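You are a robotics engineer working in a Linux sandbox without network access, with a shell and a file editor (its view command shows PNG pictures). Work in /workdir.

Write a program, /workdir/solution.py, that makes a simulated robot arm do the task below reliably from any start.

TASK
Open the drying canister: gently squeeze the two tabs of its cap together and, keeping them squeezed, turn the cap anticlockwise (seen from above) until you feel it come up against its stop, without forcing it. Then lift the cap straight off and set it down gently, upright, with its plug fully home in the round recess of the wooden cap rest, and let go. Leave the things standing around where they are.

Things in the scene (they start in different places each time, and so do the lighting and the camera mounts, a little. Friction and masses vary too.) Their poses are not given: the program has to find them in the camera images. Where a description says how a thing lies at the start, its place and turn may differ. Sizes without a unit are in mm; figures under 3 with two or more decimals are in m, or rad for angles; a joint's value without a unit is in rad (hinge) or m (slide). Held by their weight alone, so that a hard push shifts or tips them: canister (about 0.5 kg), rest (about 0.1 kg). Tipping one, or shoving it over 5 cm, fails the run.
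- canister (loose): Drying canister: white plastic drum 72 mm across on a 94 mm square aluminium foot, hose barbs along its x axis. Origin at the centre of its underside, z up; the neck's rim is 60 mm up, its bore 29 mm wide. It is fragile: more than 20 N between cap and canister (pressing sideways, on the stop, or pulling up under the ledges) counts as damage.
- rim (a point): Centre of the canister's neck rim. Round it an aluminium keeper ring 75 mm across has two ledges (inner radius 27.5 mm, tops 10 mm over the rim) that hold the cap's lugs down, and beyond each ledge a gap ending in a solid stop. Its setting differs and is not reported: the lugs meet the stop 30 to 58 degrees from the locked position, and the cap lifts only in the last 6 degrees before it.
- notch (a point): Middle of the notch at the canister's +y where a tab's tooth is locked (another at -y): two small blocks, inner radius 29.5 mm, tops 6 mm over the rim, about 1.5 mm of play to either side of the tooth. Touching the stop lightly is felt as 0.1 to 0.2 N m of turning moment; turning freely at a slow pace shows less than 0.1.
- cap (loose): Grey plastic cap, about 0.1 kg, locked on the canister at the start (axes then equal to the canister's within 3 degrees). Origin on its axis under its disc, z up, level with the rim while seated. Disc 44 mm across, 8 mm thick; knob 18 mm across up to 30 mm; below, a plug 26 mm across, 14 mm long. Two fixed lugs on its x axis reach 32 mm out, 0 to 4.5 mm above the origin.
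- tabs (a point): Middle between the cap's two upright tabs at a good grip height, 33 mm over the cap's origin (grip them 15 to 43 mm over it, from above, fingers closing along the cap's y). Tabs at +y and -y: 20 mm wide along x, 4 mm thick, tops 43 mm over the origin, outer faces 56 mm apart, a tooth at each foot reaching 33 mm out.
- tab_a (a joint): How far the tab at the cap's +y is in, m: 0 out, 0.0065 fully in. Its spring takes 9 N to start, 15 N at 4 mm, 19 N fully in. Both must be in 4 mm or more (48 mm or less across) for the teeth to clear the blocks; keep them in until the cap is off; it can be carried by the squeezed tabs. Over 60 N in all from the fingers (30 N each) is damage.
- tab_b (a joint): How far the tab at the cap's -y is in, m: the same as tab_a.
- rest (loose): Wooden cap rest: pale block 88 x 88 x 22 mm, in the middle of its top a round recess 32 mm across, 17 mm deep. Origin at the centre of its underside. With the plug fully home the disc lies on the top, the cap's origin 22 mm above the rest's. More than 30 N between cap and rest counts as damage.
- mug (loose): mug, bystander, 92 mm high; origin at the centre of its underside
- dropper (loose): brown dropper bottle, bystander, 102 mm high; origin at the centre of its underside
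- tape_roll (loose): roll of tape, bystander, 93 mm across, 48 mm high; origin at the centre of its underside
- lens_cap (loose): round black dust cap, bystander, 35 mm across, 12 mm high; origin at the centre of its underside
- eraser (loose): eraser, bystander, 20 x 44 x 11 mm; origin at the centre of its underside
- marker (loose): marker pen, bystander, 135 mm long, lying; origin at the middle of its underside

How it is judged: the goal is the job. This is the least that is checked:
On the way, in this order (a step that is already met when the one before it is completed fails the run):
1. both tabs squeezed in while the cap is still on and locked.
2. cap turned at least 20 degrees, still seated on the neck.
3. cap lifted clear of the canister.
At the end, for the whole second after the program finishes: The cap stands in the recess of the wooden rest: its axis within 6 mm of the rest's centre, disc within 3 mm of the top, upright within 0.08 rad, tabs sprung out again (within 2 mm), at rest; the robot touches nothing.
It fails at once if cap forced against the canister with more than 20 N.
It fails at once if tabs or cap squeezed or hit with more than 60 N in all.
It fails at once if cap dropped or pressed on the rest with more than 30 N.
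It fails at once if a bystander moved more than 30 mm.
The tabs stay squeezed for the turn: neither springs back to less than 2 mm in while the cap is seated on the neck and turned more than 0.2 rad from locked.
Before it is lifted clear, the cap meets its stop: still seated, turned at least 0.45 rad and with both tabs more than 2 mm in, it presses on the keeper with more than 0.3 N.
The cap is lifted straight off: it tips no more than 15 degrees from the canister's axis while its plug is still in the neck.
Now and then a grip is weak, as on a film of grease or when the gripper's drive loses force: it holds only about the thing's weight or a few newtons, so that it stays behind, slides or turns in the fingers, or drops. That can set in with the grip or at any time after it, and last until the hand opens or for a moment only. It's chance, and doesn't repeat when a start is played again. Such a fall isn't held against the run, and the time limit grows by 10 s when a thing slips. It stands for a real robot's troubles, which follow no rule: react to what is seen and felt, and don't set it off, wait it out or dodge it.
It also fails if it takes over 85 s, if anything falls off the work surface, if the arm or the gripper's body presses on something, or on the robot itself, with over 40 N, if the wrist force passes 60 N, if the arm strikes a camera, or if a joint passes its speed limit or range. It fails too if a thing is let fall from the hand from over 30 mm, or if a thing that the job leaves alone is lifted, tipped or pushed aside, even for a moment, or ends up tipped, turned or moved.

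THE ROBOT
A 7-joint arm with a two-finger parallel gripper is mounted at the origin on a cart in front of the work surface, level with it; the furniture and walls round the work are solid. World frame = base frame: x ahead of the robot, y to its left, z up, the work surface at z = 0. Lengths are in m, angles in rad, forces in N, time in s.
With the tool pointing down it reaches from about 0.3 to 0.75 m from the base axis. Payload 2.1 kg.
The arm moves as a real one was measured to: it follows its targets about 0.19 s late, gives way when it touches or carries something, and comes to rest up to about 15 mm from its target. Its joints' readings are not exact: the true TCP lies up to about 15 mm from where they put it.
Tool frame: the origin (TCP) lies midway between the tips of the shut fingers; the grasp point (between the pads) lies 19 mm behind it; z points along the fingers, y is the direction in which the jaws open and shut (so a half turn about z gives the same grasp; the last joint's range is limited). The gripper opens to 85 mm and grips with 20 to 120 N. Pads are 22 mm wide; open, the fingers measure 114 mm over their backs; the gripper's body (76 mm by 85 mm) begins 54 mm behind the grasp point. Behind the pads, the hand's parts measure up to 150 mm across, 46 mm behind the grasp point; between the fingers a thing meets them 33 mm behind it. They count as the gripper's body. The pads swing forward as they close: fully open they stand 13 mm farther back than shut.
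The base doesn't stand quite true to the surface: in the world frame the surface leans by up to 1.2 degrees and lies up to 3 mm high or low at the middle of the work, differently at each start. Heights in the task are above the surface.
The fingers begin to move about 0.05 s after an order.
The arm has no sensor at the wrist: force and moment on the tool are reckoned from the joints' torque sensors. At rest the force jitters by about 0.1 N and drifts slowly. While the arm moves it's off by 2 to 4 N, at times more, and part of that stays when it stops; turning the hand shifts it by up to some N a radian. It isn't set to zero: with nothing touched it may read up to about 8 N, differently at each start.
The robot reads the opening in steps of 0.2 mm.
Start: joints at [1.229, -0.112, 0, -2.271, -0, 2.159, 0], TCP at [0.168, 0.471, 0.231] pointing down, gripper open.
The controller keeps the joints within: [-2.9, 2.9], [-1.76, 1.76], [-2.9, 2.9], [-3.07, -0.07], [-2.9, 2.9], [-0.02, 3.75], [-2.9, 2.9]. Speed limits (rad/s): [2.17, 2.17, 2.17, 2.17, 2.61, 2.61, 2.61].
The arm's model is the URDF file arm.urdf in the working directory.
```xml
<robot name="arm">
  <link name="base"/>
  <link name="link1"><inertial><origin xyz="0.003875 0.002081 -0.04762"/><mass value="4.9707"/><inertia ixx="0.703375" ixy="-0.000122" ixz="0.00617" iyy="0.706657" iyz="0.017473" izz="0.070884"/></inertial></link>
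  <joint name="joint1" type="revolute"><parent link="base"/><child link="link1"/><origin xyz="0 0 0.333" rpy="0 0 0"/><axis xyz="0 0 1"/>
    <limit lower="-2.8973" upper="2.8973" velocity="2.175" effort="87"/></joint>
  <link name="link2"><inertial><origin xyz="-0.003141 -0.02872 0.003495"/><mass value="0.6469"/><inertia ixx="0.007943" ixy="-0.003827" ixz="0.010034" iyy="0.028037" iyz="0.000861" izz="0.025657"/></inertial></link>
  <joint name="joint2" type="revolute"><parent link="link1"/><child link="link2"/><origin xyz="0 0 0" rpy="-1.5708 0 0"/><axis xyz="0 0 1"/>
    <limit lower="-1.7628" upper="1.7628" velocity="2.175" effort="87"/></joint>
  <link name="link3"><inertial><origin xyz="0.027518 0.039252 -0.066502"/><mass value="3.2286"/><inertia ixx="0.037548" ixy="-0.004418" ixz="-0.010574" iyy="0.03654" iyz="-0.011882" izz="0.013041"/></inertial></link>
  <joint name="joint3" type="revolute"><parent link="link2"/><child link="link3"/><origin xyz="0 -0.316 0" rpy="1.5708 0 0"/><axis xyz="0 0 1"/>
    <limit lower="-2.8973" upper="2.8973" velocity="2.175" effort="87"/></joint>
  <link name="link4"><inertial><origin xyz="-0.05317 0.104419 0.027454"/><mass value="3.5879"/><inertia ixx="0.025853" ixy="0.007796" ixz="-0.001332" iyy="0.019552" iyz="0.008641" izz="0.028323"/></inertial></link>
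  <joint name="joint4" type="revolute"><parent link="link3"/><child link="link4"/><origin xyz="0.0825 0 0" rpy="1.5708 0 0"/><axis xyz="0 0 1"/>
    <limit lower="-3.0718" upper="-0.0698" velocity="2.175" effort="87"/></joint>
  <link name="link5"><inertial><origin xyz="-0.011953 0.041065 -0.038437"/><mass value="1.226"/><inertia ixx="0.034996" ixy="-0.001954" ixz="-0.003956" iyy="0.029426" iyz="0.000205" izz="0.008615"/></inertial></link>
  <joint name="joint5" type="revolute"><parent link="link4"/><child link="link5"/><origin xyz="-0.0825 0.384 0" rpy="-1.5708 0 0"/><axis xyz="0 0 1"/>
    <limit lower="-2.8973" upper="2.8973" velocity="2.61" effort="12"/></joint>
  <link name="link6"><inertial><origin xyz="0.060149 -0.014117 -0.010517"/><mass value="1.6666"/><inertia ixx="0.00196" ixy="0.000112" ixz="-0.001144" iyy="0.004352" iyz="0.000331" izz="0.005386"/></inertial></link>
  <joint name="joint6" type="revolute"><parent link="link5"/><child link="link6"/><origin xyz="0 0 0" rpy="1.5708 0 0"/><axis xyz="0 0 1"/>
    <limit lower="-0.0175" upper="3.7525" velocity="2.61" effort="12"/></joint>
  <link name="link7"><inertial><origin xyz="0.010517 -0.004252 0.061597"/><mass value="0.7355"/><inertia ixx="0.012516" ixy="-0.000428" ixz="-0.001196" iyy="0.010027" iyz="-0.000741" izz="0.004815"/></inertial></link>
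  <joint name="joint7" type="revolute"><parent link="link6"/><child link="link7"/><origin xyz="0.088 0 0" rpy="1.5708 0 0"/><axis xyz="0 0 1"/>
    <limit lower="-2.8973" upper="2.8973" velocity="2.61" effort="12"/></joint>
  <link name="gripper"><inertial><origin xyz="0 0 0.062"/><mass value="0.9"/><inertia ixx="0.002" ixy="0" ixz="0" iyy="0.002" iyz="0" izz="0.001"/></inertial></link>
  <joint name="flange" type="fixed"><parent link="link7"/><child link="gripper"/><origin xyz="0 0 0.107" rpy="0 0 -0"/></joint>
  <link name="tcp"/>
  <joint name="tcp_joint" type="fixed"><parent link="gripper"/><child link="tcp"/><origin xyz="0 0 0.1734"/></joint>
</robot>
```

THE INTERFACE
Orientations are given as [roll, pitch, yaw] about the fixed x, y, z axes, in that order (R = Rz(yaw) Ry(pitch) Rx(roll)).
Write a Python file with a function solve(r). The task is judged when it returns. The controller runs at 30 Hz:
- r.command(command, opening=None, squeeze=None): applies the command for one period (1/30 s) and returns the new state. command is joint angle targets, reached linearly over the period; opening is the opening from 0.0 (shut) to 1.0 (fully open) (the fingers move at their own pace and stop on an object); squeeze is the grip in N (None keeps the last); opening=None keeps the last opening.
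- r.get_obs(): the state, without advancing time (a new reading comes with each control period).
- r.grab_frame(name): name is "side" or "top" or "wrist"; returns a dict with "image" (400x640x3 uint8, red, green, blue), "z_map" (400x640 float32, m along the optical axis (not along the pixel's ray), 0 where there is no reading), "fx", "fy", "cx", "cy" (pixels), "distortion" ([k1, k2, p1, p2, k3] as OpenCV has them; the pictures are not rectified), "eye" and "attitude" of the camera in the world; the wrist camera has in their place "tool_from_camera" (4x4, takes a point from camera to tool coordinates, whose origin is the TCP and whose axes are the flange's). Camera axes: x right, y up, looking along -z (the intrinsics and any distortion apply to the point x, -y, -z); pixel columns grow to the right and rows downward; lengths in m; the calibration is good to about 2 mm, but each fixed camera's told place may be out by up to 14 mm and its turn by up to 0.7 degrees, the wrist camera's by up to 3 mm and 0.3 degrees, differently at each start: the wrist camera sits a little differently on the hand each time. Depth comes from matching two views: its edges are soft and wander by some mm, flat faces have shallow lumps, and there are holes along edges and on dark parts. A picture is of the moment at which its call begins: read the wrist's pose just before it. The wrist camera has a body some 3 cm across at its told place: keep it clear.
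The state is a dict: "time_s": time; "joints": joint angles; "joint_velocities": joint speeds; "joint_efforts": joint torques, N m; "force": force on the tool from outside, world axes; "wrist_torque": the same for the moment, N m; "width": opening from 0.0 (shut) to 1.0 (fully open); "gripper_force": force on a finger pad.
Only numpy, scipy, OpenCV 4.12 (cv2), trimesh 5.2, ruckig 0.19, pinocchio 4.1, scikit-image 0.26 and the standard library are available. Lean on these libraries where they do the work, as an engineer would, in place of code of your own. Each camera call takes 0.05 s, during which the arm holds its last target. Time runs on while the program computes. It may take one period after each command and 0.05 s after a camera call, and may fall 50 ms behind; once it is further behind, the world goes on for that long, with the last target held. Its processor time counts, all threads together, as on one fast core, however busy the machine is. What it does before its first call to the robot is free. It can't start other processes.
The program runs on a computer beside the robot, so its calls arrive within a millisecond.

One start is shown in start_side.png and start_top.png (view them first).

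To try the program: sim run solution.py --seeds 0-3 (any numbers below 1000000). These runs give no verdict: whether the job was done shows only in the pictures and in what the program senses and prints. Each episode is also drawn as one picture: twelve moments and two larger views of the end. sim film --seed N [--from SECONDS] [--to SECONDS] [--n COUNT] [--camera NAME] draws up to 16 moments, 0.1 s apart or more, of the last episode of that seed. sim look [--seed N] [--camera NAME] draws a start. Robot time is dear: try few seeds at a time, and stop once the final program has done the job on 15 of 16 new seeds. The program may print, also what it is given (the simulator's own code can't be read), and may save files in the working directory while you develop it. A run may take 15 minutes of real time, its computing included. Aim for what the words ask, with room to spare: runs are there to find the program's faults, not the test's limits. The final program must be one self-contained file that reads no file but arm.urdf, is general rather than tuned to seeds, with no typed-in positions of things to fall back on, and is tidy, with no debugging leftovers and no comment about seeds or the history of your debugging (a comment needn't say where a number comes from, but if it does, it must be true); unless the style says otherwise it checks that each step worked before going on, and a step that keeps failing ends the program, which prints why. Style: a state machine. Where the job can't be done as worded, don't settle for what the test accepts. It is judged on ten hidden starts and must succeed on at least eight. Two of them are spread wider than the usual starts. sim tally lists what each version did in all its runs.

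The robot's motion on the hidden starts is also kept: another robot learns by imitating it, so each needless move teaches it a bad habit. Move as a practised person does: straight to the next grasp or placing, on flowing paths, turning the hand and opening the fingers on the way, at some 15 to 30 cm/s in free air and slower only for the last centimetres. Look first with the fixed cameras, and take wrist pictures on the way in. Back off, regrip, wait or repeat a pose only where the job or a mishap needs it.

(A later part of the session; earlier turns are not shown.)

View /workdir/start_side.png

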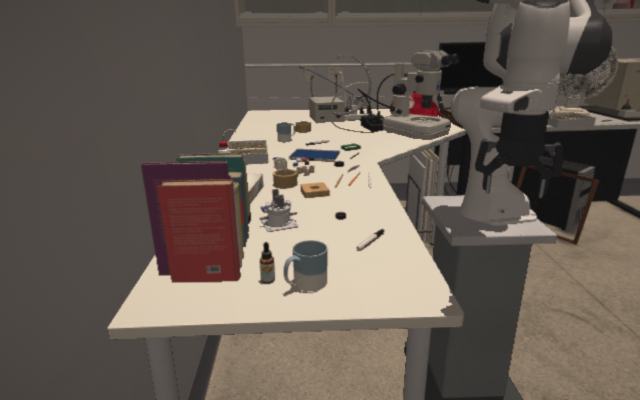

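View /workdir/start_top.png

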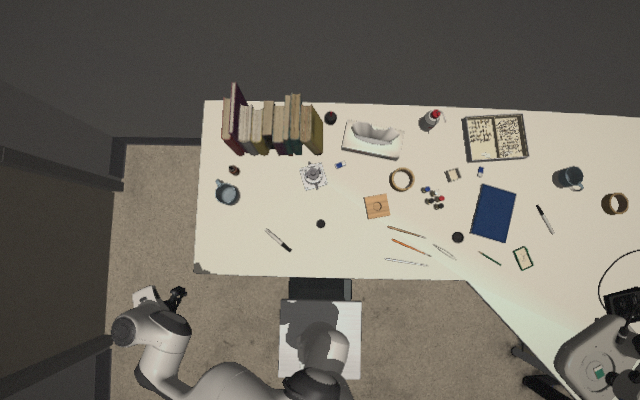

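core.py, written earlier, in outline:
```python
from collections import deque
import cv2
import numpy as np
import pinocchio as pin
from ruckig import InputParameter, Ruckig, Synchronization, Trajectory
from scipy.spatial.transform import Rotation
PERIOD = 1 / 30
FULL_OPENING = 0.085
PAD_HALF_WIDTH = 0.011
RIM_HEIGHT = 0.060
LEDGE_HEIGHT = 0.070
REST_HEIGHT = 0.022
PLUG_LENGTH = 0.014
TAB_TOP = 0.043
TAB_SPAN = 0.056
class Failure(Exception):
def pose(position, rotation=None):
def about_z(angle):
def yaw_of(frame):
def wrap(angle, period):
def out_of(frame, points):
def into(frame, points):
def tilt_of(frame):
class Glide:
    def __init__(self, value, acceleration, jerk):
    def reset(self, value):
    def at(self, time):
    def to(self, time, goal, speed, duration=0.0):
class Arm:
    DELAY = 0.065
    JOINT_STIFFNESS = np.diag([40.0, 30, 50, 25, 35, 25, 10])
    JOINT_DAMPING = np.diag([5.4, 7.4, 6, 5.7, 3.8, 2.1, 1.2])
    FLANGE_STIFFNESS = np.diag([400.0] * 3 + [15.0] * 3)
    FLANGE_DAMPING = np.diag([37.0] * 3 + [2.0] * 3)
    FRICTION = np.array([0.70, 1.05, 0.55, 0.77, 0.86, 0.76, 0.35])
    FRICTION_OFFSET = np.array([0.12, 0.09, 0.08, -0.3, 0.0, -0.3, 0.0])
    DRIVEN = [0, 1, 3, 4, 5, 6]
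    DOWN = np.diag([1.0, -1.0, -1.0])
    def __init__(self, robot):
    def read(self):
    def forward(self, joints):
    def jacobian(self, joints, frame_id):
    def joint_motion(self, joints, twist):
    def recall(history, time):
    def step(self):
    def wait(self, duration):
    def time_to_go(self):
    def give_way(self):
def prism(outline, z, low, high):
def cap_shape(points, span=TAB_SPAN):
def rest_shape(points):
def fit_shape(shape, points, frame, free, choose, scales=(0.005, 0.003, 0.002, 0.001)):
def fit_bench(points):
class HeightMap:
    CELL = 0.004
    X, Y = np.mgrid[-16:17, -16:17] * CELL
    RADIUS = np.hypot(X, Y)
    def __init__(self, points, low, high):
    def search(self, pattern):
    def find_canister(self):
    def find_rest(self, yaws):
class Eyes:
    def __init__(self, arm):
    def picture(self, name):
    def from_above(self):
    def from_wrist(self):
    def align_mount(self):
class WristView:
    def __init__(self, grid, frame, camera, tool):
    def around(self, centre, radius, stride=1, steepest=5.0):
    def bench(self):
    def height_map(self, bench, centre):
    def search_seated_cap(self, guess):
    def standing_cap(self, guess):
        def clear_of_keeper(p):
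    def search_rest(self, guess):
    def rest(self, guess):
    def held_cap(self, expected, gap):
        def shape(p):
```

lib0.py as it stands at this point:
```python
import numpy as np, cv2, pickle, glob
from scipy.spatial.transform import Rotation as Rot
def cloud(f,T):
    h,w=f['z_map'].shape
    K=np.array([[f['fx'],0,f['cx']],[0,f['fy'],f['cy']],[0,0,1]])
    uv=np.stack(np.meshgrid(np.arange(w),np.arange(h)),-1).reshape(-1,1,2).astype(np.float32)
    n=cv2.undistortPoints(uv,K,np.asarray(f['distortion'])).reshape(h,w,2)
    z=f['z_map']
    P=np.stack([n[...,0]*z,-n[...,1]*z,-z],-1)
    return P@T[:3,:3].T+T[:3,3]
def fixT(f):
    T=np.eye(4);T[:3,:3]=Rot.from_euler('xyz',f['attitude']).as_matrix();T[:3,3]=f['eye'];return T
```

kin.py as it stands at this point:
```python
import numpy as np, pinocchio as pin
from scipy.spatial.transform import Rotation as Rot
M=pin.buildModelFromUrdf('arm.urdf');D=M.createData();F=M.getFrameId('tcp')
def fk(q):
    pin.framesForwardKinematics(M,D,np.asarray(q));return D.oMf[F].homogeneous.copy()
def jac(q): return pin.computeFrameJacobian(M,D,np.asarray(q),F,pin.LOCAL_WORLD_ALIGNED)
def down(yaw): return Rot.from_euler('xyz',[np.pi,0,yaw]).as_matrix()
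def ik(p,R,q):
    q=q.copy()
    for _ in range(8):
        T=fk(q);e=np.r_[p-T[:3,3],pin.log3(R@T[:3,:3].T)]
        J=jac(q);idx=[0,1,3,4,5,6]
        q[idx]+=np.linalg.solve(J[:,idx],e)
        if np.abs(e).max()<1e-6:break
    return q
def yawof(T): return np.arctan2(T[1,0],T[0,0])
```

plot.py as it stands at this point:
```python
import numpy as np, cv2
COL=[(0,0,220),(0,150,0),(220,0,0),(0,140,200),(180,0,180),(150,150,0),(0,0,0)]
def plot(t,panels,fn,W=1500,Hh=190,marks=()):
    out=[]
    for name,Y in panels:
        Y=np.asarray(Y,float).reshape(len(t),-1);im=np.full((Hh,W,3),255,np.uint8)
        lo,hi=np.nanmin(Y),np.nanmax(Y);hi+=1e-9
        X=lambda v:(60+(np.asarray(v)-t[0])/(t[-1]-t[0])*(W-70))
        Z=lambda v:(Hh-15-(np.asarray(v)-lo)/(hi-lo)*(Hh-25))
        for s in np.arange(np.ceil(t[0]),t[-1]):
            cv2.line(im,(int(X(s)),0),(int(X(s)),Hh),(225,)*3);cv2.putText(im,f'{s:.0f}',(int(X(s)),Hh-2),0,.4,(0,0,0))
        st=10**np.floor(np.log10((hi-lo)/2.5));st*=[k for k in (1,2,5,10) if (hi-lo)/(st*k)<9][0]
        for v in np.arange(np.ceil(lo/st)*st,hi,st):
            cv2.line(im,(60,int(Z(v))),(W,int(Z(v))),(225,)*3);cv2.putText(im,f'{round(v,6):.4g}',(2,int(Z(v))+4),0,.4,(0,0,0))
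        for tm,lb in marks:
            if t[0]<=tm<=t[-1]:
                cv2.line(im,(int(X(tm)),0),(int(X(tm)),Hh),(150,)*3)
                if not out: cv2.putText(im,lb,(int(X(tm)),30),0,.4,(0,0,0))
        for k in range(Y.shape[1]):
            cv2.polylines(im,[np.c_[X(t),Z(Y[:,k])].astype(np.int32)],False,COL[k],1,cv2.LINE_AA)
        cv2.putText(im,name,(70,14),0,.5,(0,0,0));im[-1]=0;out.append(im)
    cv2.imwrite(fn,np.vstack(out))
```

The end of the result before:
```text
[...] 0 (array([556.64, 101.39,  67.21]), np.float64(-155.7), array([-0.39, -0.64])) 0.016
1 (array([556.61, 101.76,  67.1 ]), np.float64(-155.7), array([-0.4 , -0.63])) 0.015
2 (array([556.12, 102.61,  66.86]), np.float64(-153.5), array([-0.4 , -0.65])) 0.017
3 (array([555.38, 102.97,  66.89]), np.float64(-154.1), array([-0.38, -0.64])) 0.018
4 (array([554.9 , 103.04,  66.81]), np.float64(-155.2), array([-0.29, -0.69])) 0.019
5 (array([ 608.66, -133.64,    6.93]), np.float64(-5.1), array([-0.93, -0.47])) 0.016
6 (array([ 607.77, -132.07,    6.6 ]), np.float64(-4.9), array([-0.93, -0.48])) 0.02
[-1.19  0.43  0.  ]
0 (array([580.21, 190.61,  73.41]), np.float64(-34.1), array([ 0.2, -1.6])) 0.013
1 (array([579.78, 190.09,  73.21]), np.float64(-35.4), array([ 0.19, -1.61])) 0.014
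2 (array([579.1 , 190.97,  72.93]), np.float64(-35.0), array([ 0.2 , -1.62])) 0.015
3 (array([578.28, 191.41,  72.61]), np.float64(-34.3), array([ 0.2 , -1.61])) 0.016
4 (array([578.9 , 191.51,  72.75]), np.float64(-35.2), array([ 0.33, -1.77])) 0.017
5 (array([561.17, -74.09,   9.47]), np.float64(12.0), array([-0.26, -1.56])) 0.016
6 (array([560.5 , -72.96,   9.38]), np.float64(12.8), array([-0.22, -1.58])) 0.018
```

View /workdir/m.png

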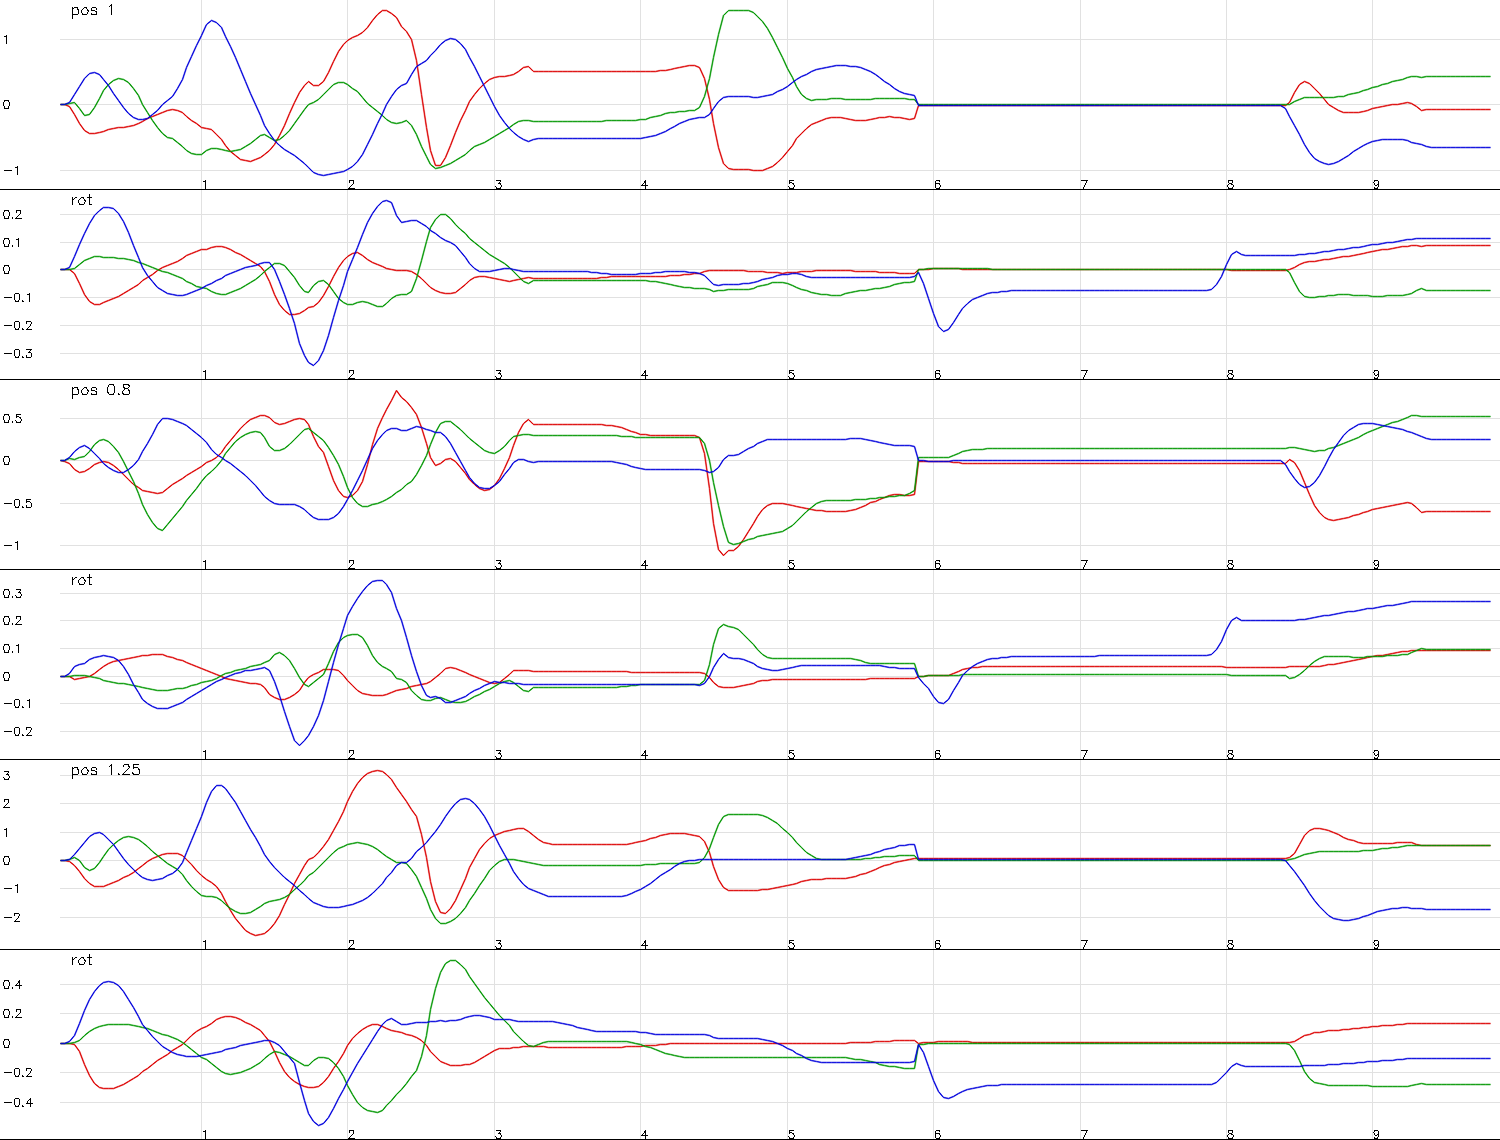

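```bash
cd /workdir; cat > t_top.py <<'E'
from core import *
import pickle,glob,time
class R:
    def get_obs(s):return s.o
    def grab_frame(s,n):return s.f
r=R();ims=[]
for p in sorted(glob.glob('data/fix*')):
    d=pickle.load(open(p,'rb'));r.o=d['obs'];r.f=f=d['top'];e=Eyes(Arm(r));t=time.time();P=e.from_above()
    lo,hi=np.array([.25,-.55]),np.array([.85,.55])
    P=P[np.all((P[:,:2]>lo)&(P[:,:2]<hi),1)];B=fit_bench(P[::5]);Q=into(B,P);H=HeightMap(Q,lo,hi)
    s,c=H.find_canister();s2,c2,y2=H.find_rest(np.radians(np.arange(-45,45,15)))
    w=(Q[:,0]-c[0])+1j*(Q[:,1]-c[1]);z=Q[:,2]
    w-=w[(abs(w)<.045)&(z>.045)].mean();rr=abs(w)
    a=np.sum(((w/rr)**2*z)[(rr>.047)&(rr<.064)&(z<.045)]);b=-np.sum(((w/rr)**2*np.clip(z-.075,0,.03))[(rr>.017)&(rr<.033)])
    print(round(s,2),round(s2,2),np.degrees(np.angle([a,b,a+b])/2).round(),np.abs([a,b]).round(2),round(time.time()-t,2))
    T=pose(f['eye'],Rotation.from_euler('xyz',f['attitude']).as_matrix())
    def px(p):
        x,y,z=into(T,out_of(B,np.array(p)));return np.array([f['cx']+f['fx']*x/-z,f['cy']-f['fy']*y/-z])
    m=px([*c,.03]).astype(int);im=cv2.resize(f['image'][m[1]-24:m[1]+24,m[0]-24:m[0]+24,::-1],None,fx=5,fy=5,interpolation=cv2.INTER_CUBIC)
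    y=np.angle(a+b)/2;dd=np.array([np.cos(y),np.sin(y)])*.08
    cv2.line(im,tuple(((px([*(c+dd),.03])-m+24.5)*5).astype(int)),tuple(((px([*(c-dd),.03])-m+24.5)*5).astype(int)),(0,0,255));ims.append(im)
cv2.imwrite('m.png',np.vstack([np.hstack(ims[i:i+6]) for i in range(0,24,6)]))
E
OMP_NUM_THREADS=1 python t_top.py
```

View /workdir/m.png

```text
0.95 0.96 [18. 28. 19.] [0.43 0.03] 0.11
0.94 0.94 [-35. -37. -35.] [0.44 0.09] 0.11
0.98 0.94 [-22. -28. -24.] [0.47 0.13] 0.11
0.97 0.97 [31.  1. 12.] [0.06 0.1 ] 0.11
0.96 0.95 [-73. -17. -55.] [0.2  0.12] 0.11
0.98 0.95 [ 66. -29.  87.] [0.13 0.11] 0.11
0.97 0.94 [12. -1.  9.] [0.32 0.12] 0.11
0.96 0.96 [-25. -21. -24.] [0.24 0.1 ] 0.11
0.96 0.97 [ 4. 31. 10.] [0.29 0.08] 0.11
0.95 0.95 [19. 16. 19.] [0.46 0.02] 0.11
0.98 0.97 [-39. -27. -37.] [0.44 0.1 ] 0.11
0.96 0.95 [-51. -32. -45.] [0.27 0.12] 0.11
0.94 0.96 [  8. -25.   5.] [0.43 0.05] 0.11
0.97 0.96 [ 10. -18.   4.] [0.43 0.13] 0.11
0.97 0.96 [ 6. 18.  9.] [0.24 0.08] 0.11
0.96 0.96 [  0. -24.  -7.] [0.2  0.08] 0.11
0.96 0.95 [  4. -10.   1.] [0.28 0.07] 0.1
0.94 0.97 [-48. -12. -42.] [0.33 0.07] 0.11
0.96 0.96 [-30. -30. -30.] [0.12 0.16] 0.11
0.97 0.96 [ 19. -24.   7.] [0.27 0.12] 0.11
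0.95 0.97 [11. -6.  9.] [0.39 0.04] 0.11
0.97 0.95 [-33. -20. -31.] [0.45 0.08] 0.11
0.97 0.96 [-36.   6. -35.] [0.37 0.02] 0.11
0.98 0.96 [ -2. -24.  -6.] [0.47 0.1 ] 0.11
```

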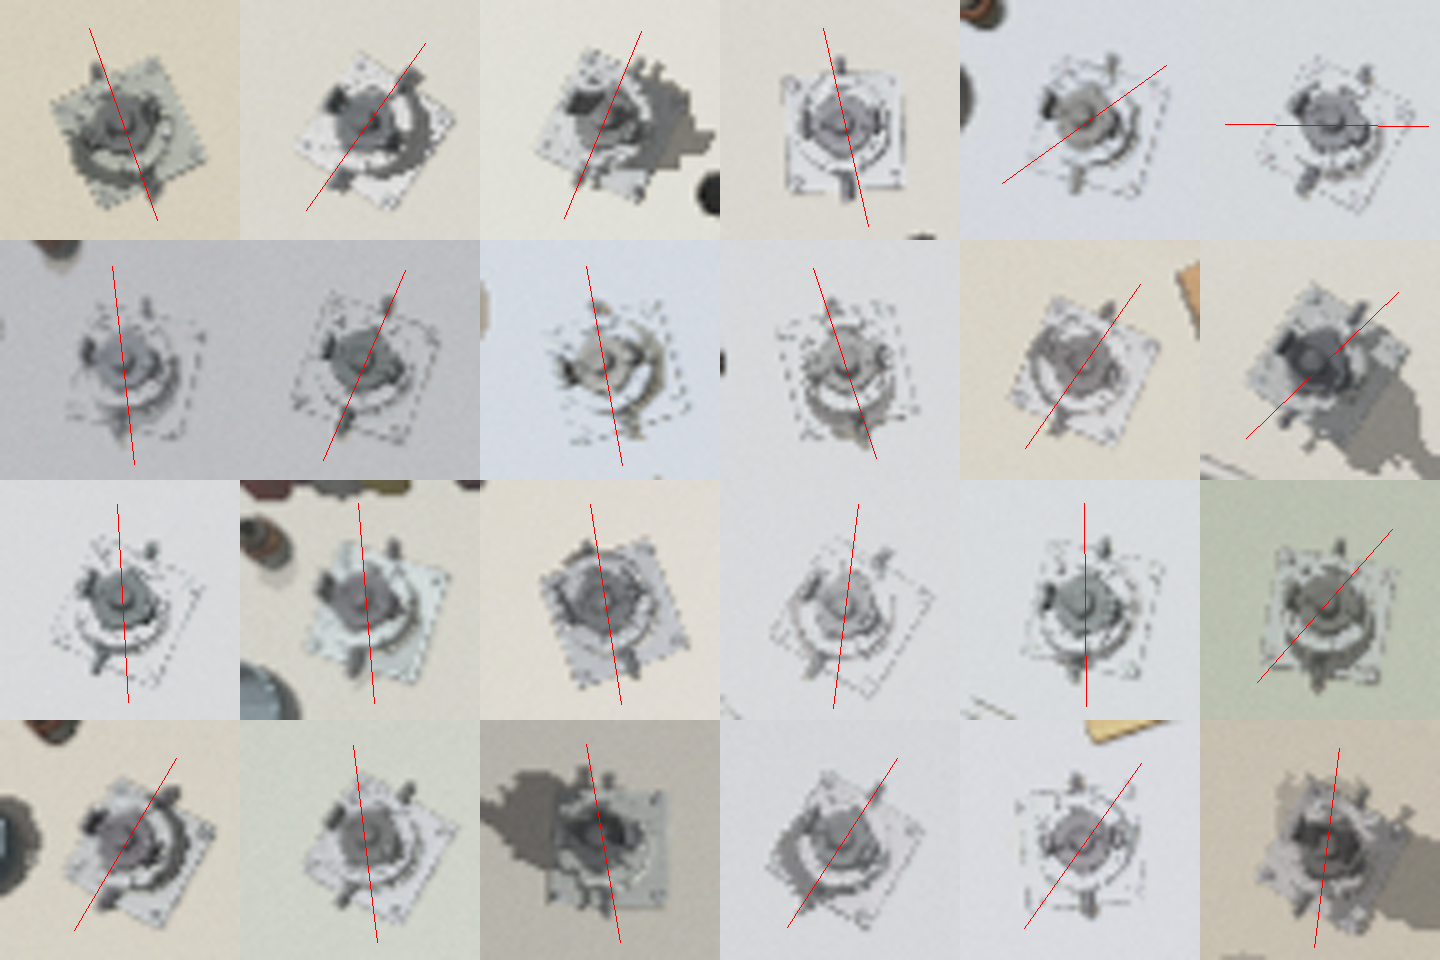

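```bash
cd /workdir; cat > part3.py <<'E'

# --------------------------------------------------------------------- job

class Job:
    TRAVEL_SPEED = 0.27
    APPROACH_GAP = 0.069
    GRIP_HEIGHT = 0.016
    SQUEEZE = 22.0

    def __init__(self, robot):
        self.arm = Arm(robot)
        self.eyes = Eyes(self.arm)

    def run(self):
        state = self.survey
        while state is not None:
            state = state()

    def aim(self, frame, height, yaw, speed):
        arm = self.arm
        goal = out_of(frame, np.array([0, 0, height]))
        arm.across.to(arm.time, goal[:2], speed)
        duration = max(arm.across.end - arm.time, 0.3)
        arm.lean.to(arm.time, tilt_of(frame), 0.2, duration)
        arm.turn.to(arm.time, [yaw], 1.3, 0.85 * duration)
        return goal

    def survey(self):
        low, high = np.array([0.25, -0.55]), np.array([0.85, 0.55])
        points = self.eyes.from_above()
        points = points[np.all((points[:, :2] > low) & (points[:, :2] < high), axis=1)]
        bench = fit_bench(points[::5])
        local = into(bench, points)
        heights = HeightMap(local, low, high)
        s, place = heights.find_canister()
        s2, rest, rest_yaw = heights.find_rest(np.radians(np.arange(-45, 45, 15)))
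        w = (local[:, :2] - place) @ [1, 1j]
        w -= w[(abs(w) < 0.045) & (local[:, 2] > 0.045)].mean()
        ring = (abs(w) > 0.017) & (abs(w) < 0.033)
        yaw = np.angle(-np.sum((w[ring] / abs(w[ring])) ** 2 * np.clip(local[ring, 2] - 0.075, 0, 0.03))) / 2
        self.cap = pose([*place, RIM_HEIGHT], about_z(yaw))
        self.rest = pose([*rest, 0.0], about_z(rest_yaw))
        self.eyes.align_mount()
        return self.approach

    def approach(self):
        arm = self.arm
        arm.read()
        arm.opening = self.APPROACH_GAP
        rough = self.cap
        yaw = yaw_of(rough)
        goal = self.aim(rough, self.GRIP_HEIGHT, yaw, self.TRAVEL_SPEED)
        arm.up.to(arm.time, [goal[2] + 0.06], 0.2, arm.across.end - arm.time)
        fixes, next_look, entering = 0, 0.0, False
        while arm.time_to_go() > 0.05 or not entering:
            arm.step()
            off = np.linalg.norm(arm.tool[:2, 3] - goal[:2])
            if off < 0.17 and arm.time >= next_look and arm.tool[2, 3] - goal[2] > 0.015:
                view = self.eyes.from_wrist()
                cap = view.search_seated_cap(self.cap[:3, 3])
                arm.read()
                next_look = arm.time + 0.25
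                if cap is not None:
                    print(round(arm.time,2),'cap',(cap[:3,3]*1e3).round(1),round(yaw_of(cap)*57.3,1),(tilt_of(cap)*57.3).round(2))
                    self.cap = cap
                    yaw += wrap(yaw_of(cap) - yaw, np.pi) * (0.6 if fixes else 1.0)
                    fixes += 1
                    goal = self.aim(cap, self.GRIP_HEIGHT, yaw, self.TRAVEL_SPEED)
                    if not entering:
                        arm.up.to(arm.time, [goal[2] + 0.032], 0.15, arm.across.end - arm.time + 0.3)
            if not entering and fixes > 1 and off < 0.003 and abs(yaw_of(arm.tool) - yaw) < 0.06:
                entering = True
                arm.up.to(arm.time, [goal[2]], 0.08)
        self.rest[:3, 3] += self.cap[:3, 3] - rough[:3, 3]
        return self.squeeze

    def squeeze(self):
        arm = self.arm
        arm.squeeze = self.SQUEEZE
        while arm.opening > 0.036:
            arm.opening -= 0.045 * PERIOD
            if arm.firm and arm.gap < 0.060:
                arm.give_way()
            arm.step()
        arm.wait(0.5)
        arm.give_way()
        print('gap',arm.gap,arm.state['gripper_force'])
        self.held = pose([0, 0, self.GRIP_HEIGHT], Arm.DOWN)
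        self.look()
        return self.turn

    def look(self):
        v = self.eyes.from_wrist()
        c = v.held_cap(self.held, self.arm.gap)
        print(round(self.arm.time,2),'held',None if c is None else ((c[:3,3]*1e3).round(1),(tilt_of(c)*57.3).round(1)))
        self.arm.read()
        if c is not None: self.held=c
        return v

    def turn(self):
        arm = self.arm
        y0 = arm.turn.goal[0]
        arm.turn.to(arm.time, [y0 + 1.1], 0.12)
        base = []
        while arm.time_to_go() > 0:
            arm.step()
            a = yaw_of(arm.tool) - y0
            if 0.1 < a < 0.4:
                base.append(-arm.load[6])
            if a > 0.4 and -arm.load[6] - np.median(base) > 0.15:
                break
        print('stop', arm.time, np.degrees(a), np.median(base))
        arm.turn.reset([yaw_of(arm.tool)])
        arm.wait(0.2)
        arm.give_way()
        arm.turn.to(arm.time, arm.turn.goal - 0.045, 0.2)
        arm.wait(arm.time_to_go())
        self.look()
        arm.up.to(arm.time, arm.up.goal + 0.04, 0.04)
        while arm.time_to_go() > 0:
            arm.wait(0.2)
            self.look()
        return self.carry

    def carry(self):
        arm = self.arm
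        arm.firm = True
        yaw = arm.turn.goal[0]
        goal = self.aim(self.rest, REST_HEIGHT + self.held[2, 3], yaw, 0.2)
        fixes = 0
        down = False
        while arm.time_to_go() > 0 or not down:
            arm.wait(0.25)
            v = self.look()
            rest = v.search_rest(self.rest)
            print('   rest',None if rest is None else ((rest[:3,3]*1e3).round(1),round(yaw_of(rest)*57.3,1)))
            if rest is not None:
                self.rest = rest
                off = arm.tool[:3, :3] @ self.held[:3, 3]
                goal = self.aim(pose(-off) @ rest, REST_HEIGHT, yaw, 0.2)
            if not down and arm.across.end - arm.time < .4 and np.linalg.norm(arm.tool[:2, 3] - goal[:2]) < 0.003:
                down = True
                arm.up.to(arm.time, [goal[2] + 0.02], 0.06)
        arm.up.to(arm.time, [goal[2] - 0.004], 0.025)
        while arm.time_to_go() > -.2:
            arm.step()
            if arm.tool[2, 3] < goal[2] + 0.003: arm.firm = False
        self.look()
        print('z', arm.tool[2, 3] - goal[2])
        while arm.opening < self.APPROACH_GAP:
            arm.opening += 0.06 * PERIOD
            arm.step()
        arm.give_way()
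        arm.up.to(arm.time, arm.up.goal + 0.06, 0.15)
        arm.wait(arm.time_to_go())
        v = self.eyes.from_wrist()
        rest = v.rest(self.rest); cap = v.standing_cap(self.rest @ pose([0, 0, REST_HEIGHT], about_z(yaw - yaw_of(self.rest))))
        print(rest is None, cap is None, into(self.rest if rest is None else rest, cap[:3, 3]) if cap is not None else 0)


def solve(r):
    Job(r).run()
E
cat > dev.py <<'E'
import sys,pickle,time,traceback,os
sys.path.insert(0,'/workdir')
import numpy as np
import solution as S
class Rec:
    def __init__(s,r):s.r=r;s.log=[];s.fr=[];s.arm=None;s.marks=[]
    def get_obs(s):return s.r.get_obs()
    def command(s,q,**k):
        o=s.r.command(q,**k);a=s.arm
        s.log.append(dict(o,cmd=q.copy(),ref=a.reference.copy(),load=a.load.copy(),firm=a.firm,opening=a.opening,trim=a.trim.copy()));return o
    def grab_frame(s,n):
        o=s.r.get_obs();f=s.r.grab_frame(n);s.fr.append((n,o,f));return f
def solve(r,Rec=Rec):
    R=Rec(r);j=S.Job(R);R.arm=j.arm;R.job=j;R.state=''
    import inspect
    def tag(n):
        f=getattr(j,n)
        def g():
            R.marks.append((j.arm.time,n));R.state=n;R.t0=j.arm.time;return f()
        g.__name__=n
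        setattr(j,n,g)
    for n in 'survey approach squeeze turn lift carry lower release check relock let_go regrip recover back_off'.split():
        if hasattr(j,n):tag(n)
    try:j.run()
    except Exception:print(traceback.format_exc())
    print(' '.join(f'{n}@{t:.1f}' for t,n in R.marks))
    name=f'data/run_{time.time()%100000:.1f}.pkl';print(name)
    pickle.dump(dict(log=R.log,fr=R.fr,marks=R.marks,shift=j.eyes.mount_shift),open(name,'wb'))
E
cat > pl.py <<'E'
import sys
from lib0 import *
from kin import *
from plot import plot
d=pickle.load(open(sys.argv[1],'rb'));L=d['log']
if len(sys.argv)>3:L=[l for l in L if float(sys.argv[3])<l['time_s']<float(sys.argv[4])]
g=lambda k:np.array([l[k] for l in L])
t=g('time_s');ref=np.array([np.interp(t-.065,t,c) for c in g('ref').T]).T
Tc=np.array([fk(q) for q in ref]);Tm=np.array([fk(q) for q in g('joints')])
V=np.array([jac(q)@v for q,v in zip(g('joints'),g('joint_velocities'))])
re=np.array([pin.log3(a[:3,:3]@b[:3,:3].T) for a,b in zip(Tm,Tc)])*57.3
plot(t,[('vel',np.c_[V[:,:3],V[:,5]/5]),('z',Tm[:,2,3]*1e3),('pos err mm',(Tm-Tc)[:,:3,3]*1e3),('rot err deg',re),('F',g('force')-g('force')[0]),('Mz, load7',np.c_[g('wrist_torque')[:,2]-g('wrist_torque')[0,2],np.clip(-g('load')[:,6],-.6,.9)]),('gap, opening, gripF',np.c_[g('width')*85,g('opening')*1e3,g('gripper_force')])],sys.argv[2],marks=d['marks'])
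E
cat part1.py part2.py part3.py > solution.py; sim run dev.py --seeds 0-1
```

```text
seed 0: ran (23.75 s, 0.13 s of it while the program computed)
  peaks (forces smoothed over 0.04 s; joint_speed as a share of its limit): {'wrist_N': 6.32, 'joint_speed': 0.32}
  printed:
    2.1 cap [578.7 192.9  74.5] -35.1 [ 0.48 -1.4 ]
    2.42 cap [578.1 191.4  73. ] -34.6 [ 0.25 -1.42]
    2.73 cap [577.8 191.3  72.7] -34.5 [ 0.2  -1.44]
    3.05 cap [577.2 191.6  72.7] -34.3 [ 0.22 -1.43]
    gap 0.04158231850117096 22.816806435585022
    4.62 held (array([-0.3,  0.6, 19.6]), array([-0. ,  0.7]))
    stop 14.0667 62.85300841408812 0.3686464669631056
    14.77 held (array([-0.3,  0.5, 19.5]), array([-0. ,  0.6]))
    15.02 held (array([-0.3,  0.5, 19.6]), array([-0. ,  0.7]))
    15.27 held (array([-0.5,  0.6, 19.6]), array([-0. ,  0.9]))
    15.52 held (array([-0.4,  0.8, 19.6]), array([-0. ,  0.8]))
    15.77 held (array([-0.3,  0.6, 19.7]), array([-0. ,  0.9]))
    16.02 held (array([-0.3,  0.8, 19.5]), array([-0. ,  0.4]))
    16.33 held (array([-0.5,  0.6, 19.6]), array([-0. ,  0.9]))
       rest None
    16.65 held (array([-0.6,  0.7, 19.7]), array([-0. ,  0.9]))
       rest (array([562.9, -69.7,  11.3]), np.float64(13.4))
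    16.97 held (array([-0.6,  0.6, 19.7]), array([-0.,  1.]))
       rest (array([563. , -70.9,  11.1]), np.float64(13.2))
    17.28 held (array([-0.5,  0.5, 19.7]), array([-0.,  1.]))
       rest (array([561.6, -72.4,  10.6]), np.float64(12.3))
    17.6 held (array([-0.5,  0.6, 19.6]), array([-0. ,  0.8]))
       rest (array([561.4, -74.1,   9.9]), np.float64(13.9))
    17.92 held (array([-0.6,  0.7, 19.7]), array([-0.,  1.]))
       rest (array([561. , -74. ,   9.6]), np.float64(12.7))
    18.23 held (array([-0.3,  0.6, 19.6]), array([-0. ,  0.9]))
       rest (array([560.9, -73.7,   9.7]), np.float64(12.9))
    18.55 held (array([-0.4,  0.6, 19.6]), array([-0. ,  0.9]))
       rest None
    18.87 held (array([-0.5,  0.6, 19.6]), array([-0. ,  0.9]))
       rest None
    19.18 held (array([-0.4,  0.7, 19.6]), array([-0. ,  0.7]))
       rest None
    19.5 held (array([-0.5,  0.5, 19.6]), array([-0. ,  0.8]))
       rest None
    20.95 held (array([-0.5,  0.6, 19.6]), array([-0. ,  0.7]))
    z -0.0006899025403624692
    True False [ 0.00141613 -0.00118575  0.02184868]
    survey@0.0 approach@0.2 squeeze@3.4 turn@4.7 carry@16.1
    data/run_22170.4.pkl
seed 1: ran (23.21 s, 0.19 s of it while the program computed)
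  peaks (forces smoothed over 0.04 s; joint_speed as a share of its limit): {'wrist_N': 6.23, 'joint_speed': 0.27}
  printed:
    1.82 cap [555.9 107.2  69.3] -154.9 [ 0.23 -0.61]
    2.13 cap [556.2 104.8  68.3] -154.5 [-0.05 -0.65]
    2.45 cap [555.2 103.   66.9] -154.8 [-0.33 -0.67]
    2.77 cap [554.8 102.2  66.2] -155.0 [-0.42 -0.65]
    3.08 cap [554.4 102.6  66.2] -154.2 [-0.4  -0.67]
    gap 0.04158231850117096 22.661046981811523
    4.65 held (array([-0. ,  0.4, 19.7]), array([-0. ,  0.9]))
    stop 14.1 62.765316392960564 0.37669480647158504
    14.8 held (array([ 0.1,  0.3, 19.7]), array([-0. ,  0.7]))
    15.05 held (array([ 0.1,  0.3, 19.7]), array([-0. ,  0.6]))
    15.3 held (array([ 0.3,  0.3, 19.7]), array([-0. ,  0.5]))
    15.55 held (array([-0.1,  0.4, 19.7]), array([-0. ,  0.9]))
    15.8 held (array([ 0.1,  0.4, 19.7]), array([-0. ,  0.5]))
    16.05 held (array([-0. ,  0.4, 19.8]), array([-0. ,  0.8]))
    16.37 held (array([ 0. ,  0.4, 19.8]), array([-0. ,  0.7]))
       rest None
    16.68 held (array([ 0. ,  0.4, 19.7]), array([-0. ,  0.8]))
       rest None
    17.0 held (array([ 0.1,  0.4, 19.7]), array([-0. ,  0.8]))
       rest (array([ 609.8, -131.3,    7.7]), np.float64(-5.3))
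    17.32 held (array([ 0. ,  0.4, 19.8]), array([-0. ,  0.8]))
       rest (array([ 608.8, -132.7,    7. ]), np.float64(-3.6))
    17.63 held (array([ 0.1,  0.4, 19.9]), array([-0. ,  0.7]))
       rest (array([ 607.9, -133.1,    6.2]), np.float64(-5.5))
    17.95 held (array([ 0. ,  0.4, 19.8]), array([-0. ,  0.9]))
       rest (array([ 609.5, -133.3,    6. ]), np.float64(-5.0))
    18.27 held (array([ 0. ,  0.4, 19.8]), array([-0. ,  0.9]))
       rest None
    18.58 held (array([-0.1,  0.4, 19.8]), array([-0. ,  0.7]))
       rest None
    18.9 held (array([ 0.1,  0.4, 19.9]), array([-0. ,  0.9]))
       rest None
    20.35 held (array([ 0.1,  0.4, 19.7]), array([-0. ,  0.7]))
    z -0.0005025764516478903
    True False [ 0.00091719 -0.00105133  0.02197571]
    survey@0.0 approach@0.2 squeeze@3.4 turn@4.7 carry@16.1
    data/run_22169.8.pkl
seed 0 drawn, picture: /workdir/pics/film_30_0.png
seed 1 drawn, picture: /workdir/pics/film_30_1.png
2 run
```

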